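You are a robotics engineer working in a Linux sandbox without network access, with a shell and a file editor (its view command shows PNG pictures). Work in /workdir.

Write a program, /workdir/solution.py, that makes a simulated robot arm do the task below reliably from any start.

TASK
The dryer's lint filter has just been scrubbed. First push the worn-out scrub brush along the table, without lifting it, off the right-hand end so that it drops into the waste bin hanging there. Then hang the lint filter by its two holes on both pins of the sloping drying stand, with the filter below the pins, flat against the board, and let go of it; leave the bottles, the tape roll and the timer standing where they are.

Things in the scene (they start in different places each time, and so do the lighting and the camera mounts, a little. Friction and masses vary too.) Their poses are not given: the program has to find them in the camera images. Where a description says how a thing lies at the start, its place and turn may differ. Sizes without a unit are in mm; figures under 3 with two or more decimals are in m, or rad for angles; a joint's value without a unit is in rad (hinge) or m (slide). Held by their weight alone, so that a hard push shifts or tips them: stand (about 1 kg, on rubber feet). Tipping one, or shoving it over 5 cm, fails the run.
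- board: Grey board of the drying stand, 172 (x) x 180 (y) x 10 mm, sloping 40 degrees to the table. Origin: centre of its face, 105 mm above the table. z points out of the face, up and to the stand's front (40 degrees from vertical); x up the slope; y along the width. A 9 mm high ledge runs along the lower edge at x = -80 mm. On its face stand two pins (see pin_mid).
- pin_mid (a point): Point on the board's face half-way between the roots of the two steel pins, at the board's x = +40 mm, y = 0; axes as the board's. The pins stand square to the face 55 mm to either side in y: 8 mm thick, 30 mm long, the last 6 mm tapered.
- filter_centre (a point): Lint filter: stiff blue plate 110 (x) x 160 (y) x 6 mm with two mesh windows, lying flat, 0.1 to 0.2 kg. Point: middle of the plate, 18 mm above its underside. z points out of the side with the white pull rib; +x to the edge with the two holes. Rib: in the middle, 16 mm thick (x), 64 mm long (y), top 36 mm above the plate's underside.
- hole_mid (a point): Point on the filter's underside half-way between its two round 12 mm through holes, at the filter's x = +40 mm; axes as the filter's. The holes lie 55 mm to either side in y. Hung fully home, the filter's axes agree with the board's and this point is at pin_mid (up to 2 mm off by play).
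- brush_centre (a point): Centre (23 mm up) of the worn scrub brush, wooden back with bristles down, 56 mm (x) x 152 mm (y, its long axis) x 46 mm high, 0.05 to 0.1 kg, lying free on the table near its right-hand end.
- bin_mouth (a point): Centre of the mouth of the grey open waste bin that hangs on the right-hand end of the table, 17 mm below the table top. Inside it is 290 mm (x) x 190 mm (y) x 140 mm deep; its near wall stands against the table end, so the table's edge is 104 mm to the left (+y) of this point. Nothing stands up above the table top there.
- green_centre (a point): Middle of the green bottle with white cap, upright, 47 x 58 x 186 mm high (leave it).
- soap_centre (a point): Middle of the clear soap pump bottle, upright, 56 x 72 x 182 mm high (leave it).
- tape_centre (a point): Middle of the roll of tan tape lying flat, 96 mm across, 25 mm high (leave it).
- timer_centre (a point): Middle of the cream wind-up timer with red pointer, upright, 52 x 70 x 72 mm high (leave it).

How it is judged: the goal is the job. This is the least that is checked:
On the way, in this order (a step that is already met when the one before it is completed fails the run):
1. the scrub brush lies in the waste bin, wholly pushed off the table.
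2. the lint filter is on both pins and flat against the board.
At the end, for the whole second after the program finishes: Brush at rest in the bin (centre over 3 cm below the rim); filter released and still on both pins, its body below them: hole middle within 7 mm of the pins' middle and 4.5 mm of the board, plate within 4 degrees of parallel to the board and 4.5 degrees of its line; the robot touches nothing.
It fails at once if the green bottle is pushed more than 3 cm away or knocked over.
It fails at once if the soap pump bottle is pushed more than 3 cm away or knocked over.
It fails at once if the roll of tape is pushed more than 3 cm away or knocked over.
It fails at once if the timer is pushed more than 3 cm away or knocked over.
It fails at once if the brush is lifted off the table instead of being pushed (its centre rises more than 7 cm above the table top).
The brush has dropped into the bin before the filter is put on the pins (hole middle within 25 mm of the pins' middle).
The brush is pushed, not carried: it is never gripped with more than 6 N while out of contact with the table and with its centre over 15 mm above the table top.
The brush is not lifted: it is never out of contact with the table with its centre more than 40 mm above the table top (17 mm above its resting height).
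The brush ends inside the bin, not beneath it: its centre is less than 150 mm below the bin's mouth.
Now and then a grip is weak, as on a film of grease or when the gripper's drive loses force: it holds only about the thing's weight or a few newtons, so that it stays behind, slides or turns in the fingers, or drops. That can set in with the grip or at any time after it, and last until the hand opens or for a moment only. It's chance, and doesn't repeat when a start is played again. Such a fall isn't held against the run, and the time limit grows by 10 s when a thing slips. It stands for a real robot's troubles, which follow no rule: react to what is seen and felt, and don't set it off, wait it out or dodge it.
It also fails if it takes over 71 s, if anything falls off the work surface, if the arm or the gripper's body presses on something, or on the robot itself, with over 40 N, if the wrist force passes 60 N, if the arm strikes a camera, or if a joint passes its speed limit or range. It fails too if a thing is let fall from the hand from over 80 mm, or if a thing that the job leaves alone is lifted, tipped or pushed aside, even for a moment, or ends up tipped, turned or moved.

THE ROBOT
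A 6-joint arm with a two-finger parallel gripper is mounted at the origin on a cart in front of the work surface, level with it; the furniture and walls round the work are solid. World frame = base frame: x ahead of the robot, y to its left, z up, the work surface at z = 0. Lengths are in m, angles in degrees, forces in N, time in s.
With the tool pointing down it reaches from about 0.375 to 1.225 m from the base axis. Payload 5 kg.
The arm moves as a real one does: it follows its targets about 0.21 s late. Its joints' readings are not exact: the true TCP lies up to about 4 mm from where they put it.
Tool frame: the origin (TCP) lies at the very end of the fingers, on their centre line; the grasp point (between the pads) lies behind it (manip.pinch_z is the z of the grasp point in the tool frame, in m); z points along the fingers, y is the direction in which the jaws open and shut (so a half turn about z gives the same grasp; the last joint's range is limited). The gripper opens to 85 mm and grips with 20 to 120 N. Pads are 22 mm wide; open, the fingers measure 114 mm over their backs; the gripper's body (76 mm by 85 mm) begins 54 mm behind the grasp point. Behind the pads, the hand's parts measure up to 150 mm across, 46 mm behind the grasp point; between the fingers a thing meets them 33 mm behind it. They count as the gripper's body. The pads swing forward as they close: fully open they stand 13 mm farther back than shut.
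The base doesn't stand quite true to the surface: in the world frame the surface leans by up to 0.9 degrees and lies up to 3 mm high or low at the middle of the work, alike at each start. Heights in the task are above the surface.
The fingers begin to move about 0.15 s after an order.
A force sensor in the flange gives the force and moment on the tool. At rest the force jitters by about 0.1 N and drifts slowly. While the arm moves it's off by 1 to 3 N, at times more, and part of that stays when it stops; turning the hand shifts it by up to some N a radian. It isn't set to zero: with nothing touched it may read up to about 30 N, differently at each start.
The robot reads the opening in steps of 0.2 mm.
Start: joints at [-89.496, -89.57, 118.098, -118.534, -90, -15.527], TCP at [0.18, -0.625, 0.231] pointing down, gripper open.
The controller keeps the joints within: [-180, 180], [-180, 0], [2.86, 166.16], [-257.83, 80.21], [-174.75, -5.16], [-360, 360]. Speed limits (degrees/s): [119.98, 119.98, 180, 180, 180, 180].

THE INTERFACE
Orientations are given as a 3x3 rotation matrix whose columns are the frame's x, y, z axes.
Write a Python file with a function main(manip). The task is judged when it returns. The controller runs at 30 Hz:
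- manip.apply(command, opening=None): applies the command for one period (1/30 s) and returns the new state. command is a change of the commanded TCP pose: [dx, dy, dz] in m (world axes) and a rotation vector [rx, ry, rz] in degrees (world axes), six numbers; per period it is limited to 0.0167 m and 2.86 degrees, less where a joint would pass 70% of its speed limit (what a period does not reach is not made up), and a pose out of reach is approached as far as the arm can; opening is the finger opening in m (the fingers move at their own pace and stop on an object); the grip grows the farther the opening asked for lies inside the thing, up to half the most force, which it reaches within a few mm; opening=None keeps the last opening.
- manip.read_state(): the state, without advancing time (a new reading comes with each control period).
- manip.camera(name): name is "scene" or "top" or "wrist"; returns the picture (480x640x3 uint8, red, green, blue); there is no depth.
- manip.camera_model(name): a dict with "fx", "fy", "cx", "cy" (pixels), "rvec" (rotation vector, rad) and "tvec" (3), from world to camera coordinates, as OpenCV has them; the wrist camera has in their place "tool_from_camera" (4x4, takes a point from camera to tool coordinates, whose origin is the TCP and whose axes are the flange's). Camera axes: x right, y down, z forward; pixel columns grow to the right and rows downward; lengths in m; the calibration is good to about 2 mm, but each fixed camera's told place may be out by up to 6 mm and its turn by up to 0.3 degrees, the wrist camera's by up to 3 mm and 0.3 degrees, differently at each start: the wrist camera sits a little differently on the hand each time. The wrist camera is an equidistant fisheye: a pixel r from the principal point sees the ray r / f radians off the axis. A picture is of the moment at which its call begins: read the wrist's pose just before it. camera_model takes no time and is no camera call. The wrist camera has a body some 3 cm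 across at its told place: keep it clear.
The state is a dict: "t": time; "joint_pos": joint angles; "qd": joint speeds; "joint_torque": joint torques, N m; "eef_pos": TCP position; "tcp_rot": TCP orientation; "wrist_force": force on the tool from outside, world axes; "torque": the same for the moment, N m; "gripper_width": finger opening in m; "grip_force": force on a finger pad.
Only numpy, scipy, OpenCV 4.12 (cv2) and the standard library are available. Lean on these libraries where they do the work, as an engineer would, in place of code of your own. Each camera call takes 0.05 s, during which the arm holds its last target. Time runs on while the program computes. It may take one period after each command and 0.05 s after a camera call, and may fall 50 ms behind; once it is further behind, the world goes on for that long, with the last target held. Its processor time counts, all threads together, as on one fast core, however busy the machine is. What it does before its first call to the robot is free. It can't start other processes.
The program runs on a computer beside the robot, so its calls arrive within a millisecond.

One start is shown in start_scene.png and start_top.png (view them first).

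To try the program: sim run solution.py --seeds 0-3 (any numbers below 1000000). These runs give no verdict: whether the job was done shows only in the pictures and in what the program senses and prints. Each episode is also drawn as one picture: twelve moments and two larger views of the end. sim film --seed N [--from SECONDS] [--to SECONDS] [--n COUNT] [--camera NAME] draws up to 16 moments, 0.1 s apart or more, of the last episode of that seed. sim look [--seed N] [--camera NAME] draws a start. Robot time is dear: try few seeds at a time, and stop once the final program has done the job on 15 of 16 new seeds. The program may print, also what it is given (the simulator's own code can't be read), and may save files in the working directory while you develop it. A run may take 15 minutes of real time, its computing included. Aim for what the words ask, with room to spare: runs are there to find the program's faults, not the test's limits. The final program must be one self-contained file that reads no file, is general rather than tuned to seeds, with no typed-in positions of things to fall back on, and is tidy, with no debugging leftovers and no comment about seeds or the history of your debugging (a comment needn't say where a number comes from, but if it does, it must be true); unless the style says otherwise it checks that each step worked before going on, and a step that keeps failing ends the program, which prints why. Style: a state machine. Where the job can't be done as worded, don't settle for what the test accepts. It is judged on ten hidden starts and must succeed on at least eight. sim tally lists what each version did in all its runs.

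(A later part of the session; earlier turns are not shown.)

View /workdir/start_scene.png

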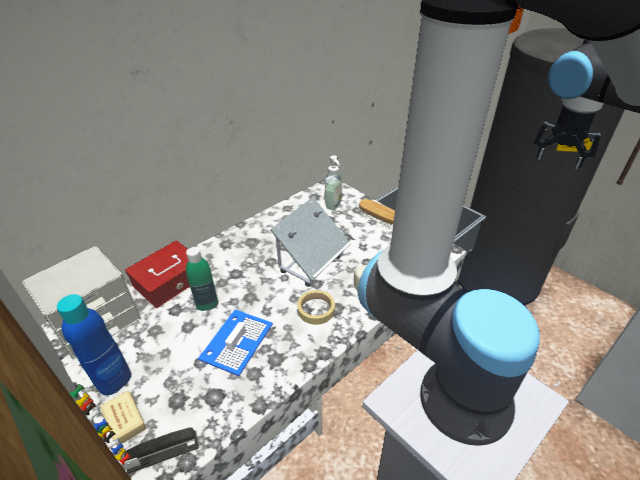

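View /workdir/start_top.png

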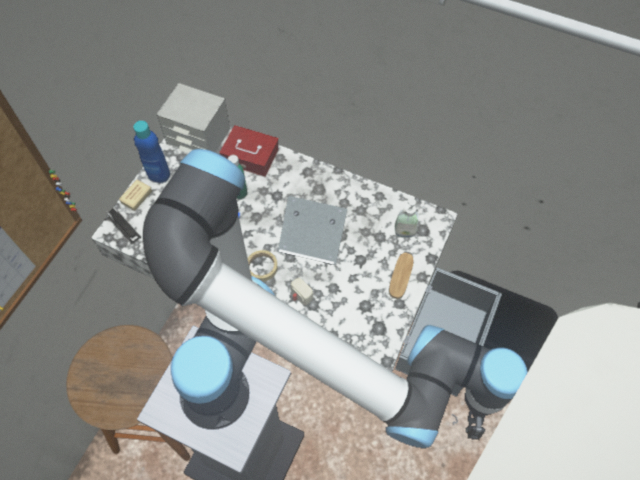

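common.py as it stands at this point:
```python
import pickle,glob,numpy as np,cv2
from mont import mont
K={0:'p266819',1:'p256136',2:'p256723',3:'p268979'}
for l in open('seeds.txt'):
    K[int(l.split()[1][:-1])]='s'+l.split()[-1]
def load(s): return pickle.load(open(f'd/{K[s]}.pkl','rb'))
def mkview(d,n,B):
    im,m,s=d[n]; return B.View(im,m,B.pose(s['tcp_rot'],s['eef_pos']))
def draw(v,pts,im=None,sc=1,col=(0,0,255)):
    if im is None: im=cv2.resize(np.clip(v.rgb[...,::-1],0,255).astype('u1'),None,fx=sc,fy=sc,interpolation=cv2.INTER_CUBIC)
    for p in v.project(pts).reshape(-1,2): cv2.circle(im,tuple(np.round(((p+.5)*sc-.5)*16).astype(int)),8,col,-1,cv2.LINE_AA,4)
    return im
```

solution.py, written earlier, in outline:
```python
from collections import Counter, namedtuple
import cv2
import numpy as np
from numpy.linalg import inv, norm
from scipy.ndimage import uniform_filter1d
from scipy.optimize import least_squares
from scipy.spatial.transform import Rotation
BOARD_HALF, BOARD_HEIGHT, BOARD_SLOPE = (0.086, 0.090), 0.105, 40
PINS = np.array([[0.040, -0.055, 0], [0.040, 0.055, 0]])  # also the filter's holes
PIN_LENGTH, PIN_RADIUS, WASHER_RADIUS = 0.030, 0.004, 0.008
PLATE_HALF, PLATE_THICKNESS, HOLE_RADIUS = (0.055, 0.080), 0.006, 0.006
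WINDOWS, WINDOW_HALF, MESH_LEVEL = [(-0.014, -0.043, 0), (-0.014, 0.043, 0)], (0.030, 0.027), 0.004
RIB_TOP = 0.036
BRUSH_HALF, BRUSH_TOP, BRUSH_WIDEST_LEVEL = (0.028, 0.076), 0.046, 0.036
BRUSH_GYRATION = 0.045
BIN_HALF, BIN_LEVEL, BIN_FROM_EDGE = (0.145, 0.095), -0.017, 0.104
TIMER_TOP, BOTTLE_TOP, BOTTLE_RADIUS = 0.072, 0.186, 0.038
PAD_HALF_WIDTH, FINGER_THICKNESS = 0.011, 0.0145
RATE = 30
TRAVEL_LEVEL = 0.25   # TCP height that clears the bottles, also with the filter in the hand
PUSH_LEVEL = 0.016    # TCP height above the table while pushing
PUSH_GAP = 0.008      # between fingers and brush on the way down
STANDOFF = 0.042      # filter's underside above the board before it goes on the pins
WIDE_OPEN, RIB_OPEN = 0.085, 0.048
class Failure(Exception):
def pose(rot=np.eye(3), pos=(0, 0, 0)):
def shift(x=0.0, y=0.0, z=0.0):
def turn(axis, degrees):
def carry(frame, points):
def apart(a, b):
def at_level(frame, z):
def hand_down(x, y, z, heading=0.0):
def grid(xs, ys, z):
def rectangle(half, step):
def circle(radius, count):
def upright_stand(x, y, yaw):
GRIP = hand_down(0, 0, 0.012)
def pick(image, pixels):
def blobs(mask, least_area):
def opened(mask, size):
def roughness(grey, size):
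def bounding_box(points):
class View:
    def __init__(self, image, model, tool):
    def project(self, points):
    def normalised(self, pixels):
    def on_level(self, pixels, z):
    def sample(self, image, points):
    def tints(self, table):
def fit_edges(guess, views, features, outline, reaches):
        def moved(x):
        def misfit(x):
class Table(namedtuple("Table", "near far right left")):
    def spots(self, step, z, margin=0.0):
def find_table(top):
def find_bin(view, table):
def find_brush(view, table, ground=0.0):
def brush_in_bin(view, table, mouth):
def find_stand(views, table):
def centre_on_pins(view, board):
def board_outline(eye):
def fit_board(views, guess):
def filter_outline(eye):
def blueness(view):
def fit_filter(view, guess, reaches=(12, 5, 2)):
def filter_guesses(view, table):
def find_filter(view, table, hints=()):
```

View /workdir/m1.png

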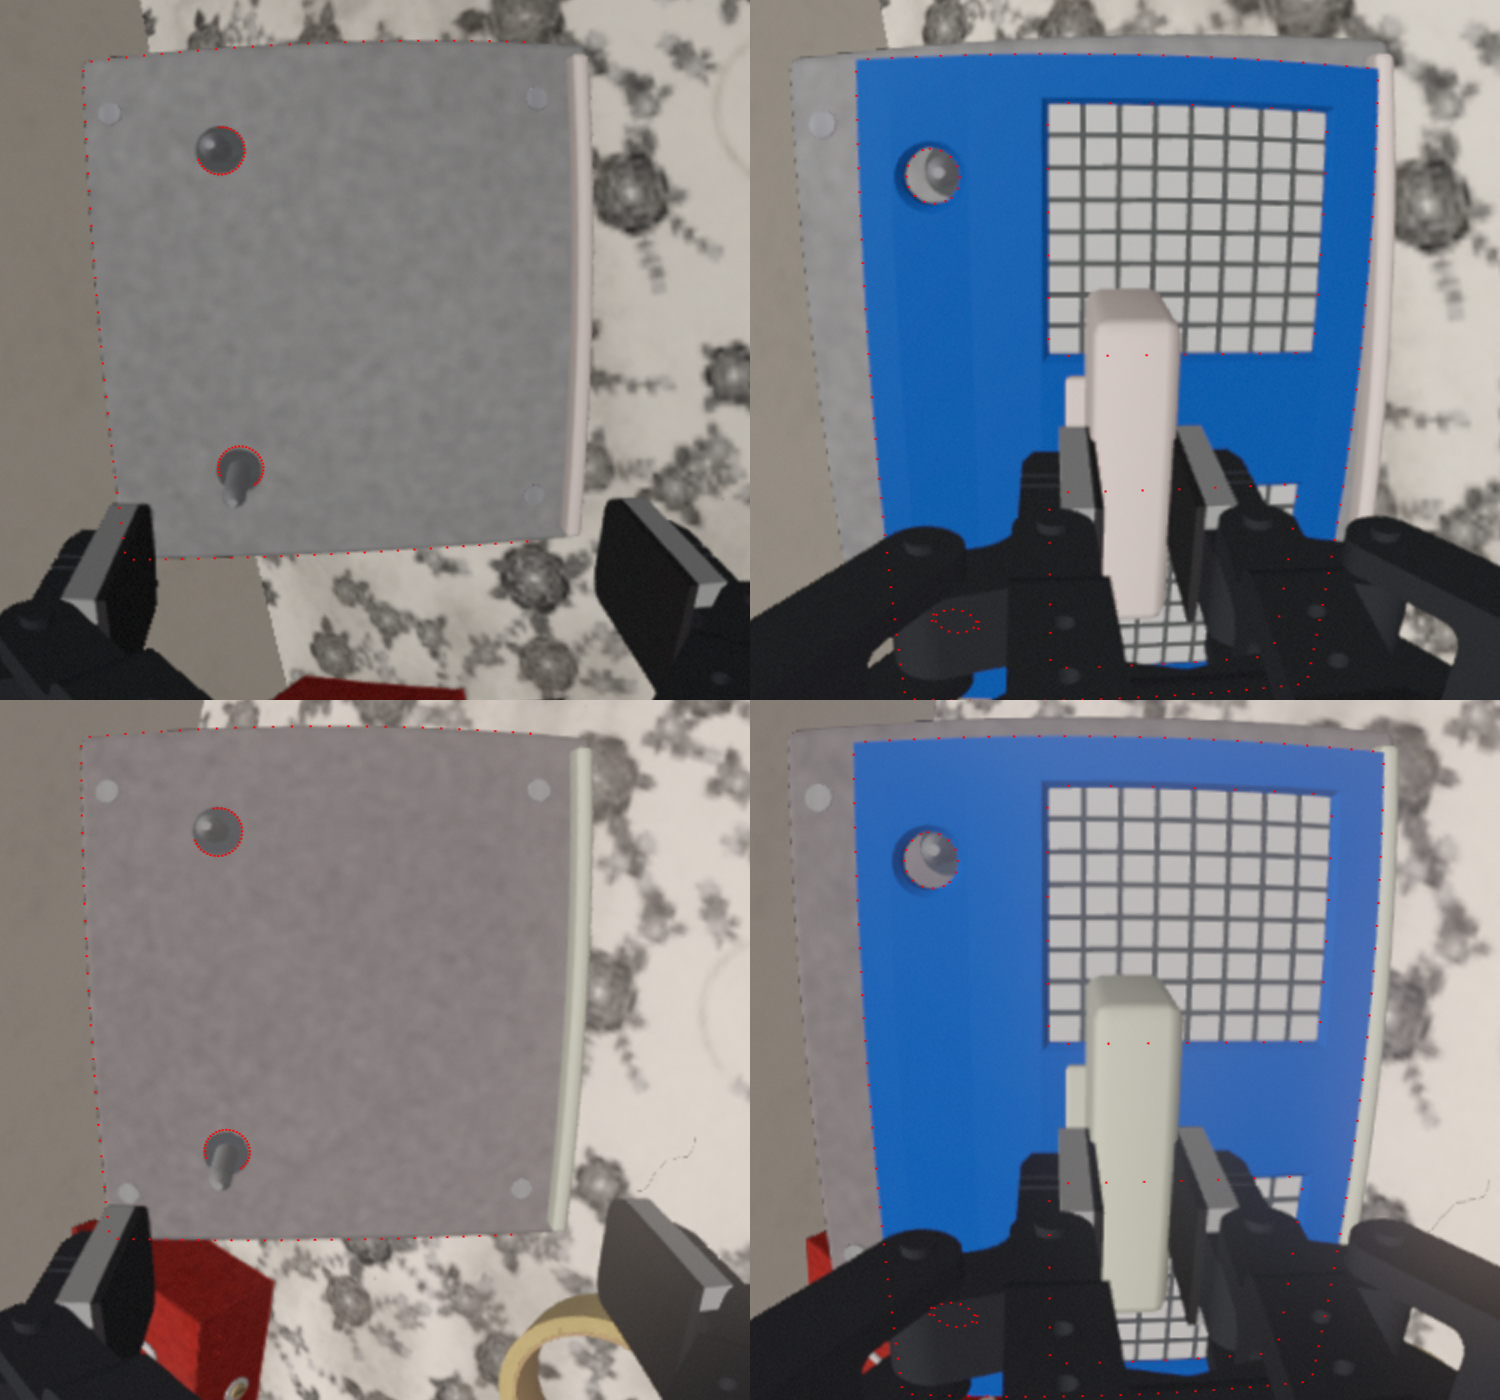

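```bash
cd /workdir; cat > t5.py <<'E'
from common import *
import solution as B
np.set_printoptions(precision=2,suppress=True,linewidth=150)
def desc(T): return np.r_[T[:3,3]*1000,B.Rotation.from_matrix(T[:3,:3]).as_euler('ZYX',degrees=True)].round(2)
for f in glob.glob('d/c*'):
    L,Bd,F=pickle.load(open(f,'rb')); V=[None]+[mkview(d,'wrist',B) for d in L[1:]]
    tb=B.find_table(mkview(L[0],'top',B)); F=B.find_filter(V[4],tb)
    F,sh=B.fit_edges(F,V[4:7],[B.blueness(v)/25 for v in V[4:7]],B.filter_outline,(3,2,2)); print(desc(F),sh)
    for v in V[4:7]:
        P,N=B.filter_outline(B.carry(B.inv(F),v.eye))
        st=np.arange(-.002,.002,.0001)
        pr=v.sample(B.blueness(v),B.carry(F,P[:,None]+N[:,None]*st[:,None]))
        ok=(pr[:,0]>80)&(pr[:,-1]<30)&(v.sample(v.grey,B.carry(F,P+N*.002)[None])[0]>45)
        off=np.array([st[np.argmax(p<(p[0]+p[-1])/2)] for p in pr])*1000-.05
        out=[]
        for name,sel in (('outer',np.arange(len(P))<108),('win0',(np.arange(len(P))>=140)&(P[:,1]<0)),('win1',(np.arange(len(P))>=140)&(P[:,1]>0))):
            out.append((name,np.array([np.median(off[k]) if (k:=sel&ok&(N@n>.9)).any() else np.nan for n in ((1,0,0),(-1,0,0),(0,1,0),(0,-1,0))])))
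        print(B.carry(B.inv(F),v.eye)*1000,*[f'{a} {b}' for a,b in out])
for s in range(24):
    top=mkview(load(s)[0],'top',B); tb=B.find_table(top); y,g=top.tints(tb)
    fl=(slice(420,470),slice(320,400)); 
    roi=(slice(220,330),slice(330,440)); m=(y[roi]>.3)&(g[roi]>-.6)
    print(s,'floor',np.percentile(y[fl],[50,98]),np.percentile(-g[fl]/y[fl],[2,50]),'wood',np.median(y[roi][m]).round(2),np.percentile(-g[roi][m]/y[roi][m],[50,95]))
E
python3 t5.py
```

```text
[438.43 317.59  -8.37 -28.6    1.09  -0.42] 0.7673611111111112
[  3.1  -69.28 401.94] outer [ 0.2  -0.35  0.1  -0.05] win0 [ 0.15 -0.25 -0.15  0.05] win1 [ 0.15 -0.3  -0.25 -0.15]
[  5.72 -68.2  262.21] outer [ 0.05 -0.05  0.25 -0.05] win0 [0.05 0.3  0.05 0.25] win1 [-0.05  0.3  -0.35 -0.25]
[  7.51 -67.51 168.1 ] outer [-0.05  0.15   nan  0.05] win0 [0.   0.75 0.15 0.35] win1 [-0.25  0.75 -0.45   nan]
[460.2  265.58  -5.56  22.28   0.16  -0.26] 0.7934027777777778
[ 12.18 -64.86 399.24] outer [ 0.15 -0.15  0.3  -0.15] win0 [ 0.15 -0.05 -0.05  0.05] win1 [ 0.2  -0.1  -0.15 -0.15]
[ 12.62 -64.14 259.45] outer [ 0.05  0.05  0.25 -0.05] win0 [ 0.15  0.1  -0.05  0.25] win1 [ 0.15  0.15 -0.25  0.05]
[ 12.89 -63.71 165.34] outer [-0.1   0.15   nan  0.05] win0 [0.15 0.35 0.05 0.35] win1 [ 0.05  0.45 -0.45  0.2 ]
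0 floor [0.13 0.16] [0.64 0.83] wood 0.35 [0.55 0.57]
1 floor [0.14 0.18] [0.7  0.81] wood 0.37 [0.54 0.57]
2 floor [0.15 0.19] [0.63 0.8 ] wood 0.37 [0.53 0.57]
3 floor [0.13 0.16] [0.67 0.84] wood 0.36 [0.54 0.57]
4 floor [0.13 0.16] [0.4  0.85] wood 0.36 [0.55 0.57]
5 floor [0.12 0.16] [0.78 0.86] wood 0.35 [0.54 0.56]
6 floor [0.12 0.16] [0.71 0.83] wood 0.3 [0.58 0.6 ]
7 floor [0.13 0.17] [0.74 0.84] wood 0.36 [0.55 0.57]
8 floor [0.2  0.23] [0.62 0.75] wood 0.35 [0.54 0.56]
9 floor [0.13 0.16] [0.74 0.86] wood 0.36 [0.55 0.57]
10 floor [0.13 0.16] [0.76 0.84] wood 0.32 [0.57 0.59]
11 floor [0.14 0.17] [0.57 0.82] wood 0.36 [0.54 0.57]
12 floor [0.13 0.17] [0.57 0.84] wood 0.36 [0.55 0.57]
13 floor [0.13 0.16] [0.71 0.82] wood 0.31 [0.57 0.59]
14 floor [0.14 0.17] [0.76 0.84] wood 0.36 [0.55 0.58]
15 floor [0.13 0.15] [0.73 0.87] wood 0.3 [0.59 0.61]
16 floor [0.14 0.17] [0.67 0.8 ] wood 0.35 [0.54 0.57]
17 floor [0.18 0.21] [0.64 0.75] wood 0.3 [0.55 0.58]
18 floor [0.14 0.17] [0.72 0.82] wood 0.37 [0.55 0.57]
19 floor [0.15 0.17] [0.72 0.81] wood 0.33 [0.55 0.58]
20 floor [0.12 0.16] [0.74 0.84] wood 0.31 [0.56 0.59]
21 floor [0.12 0.16] [0.2  0.86] wood 0.32 [0.56 0.59]
22 floor [0.12 0.16] [0.02 0.85] wood 0.35 [0.54 0.56]
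23 floor [0.13 0.17] [0.74 0.84] wood 0.36 [0.57 0.59]
```

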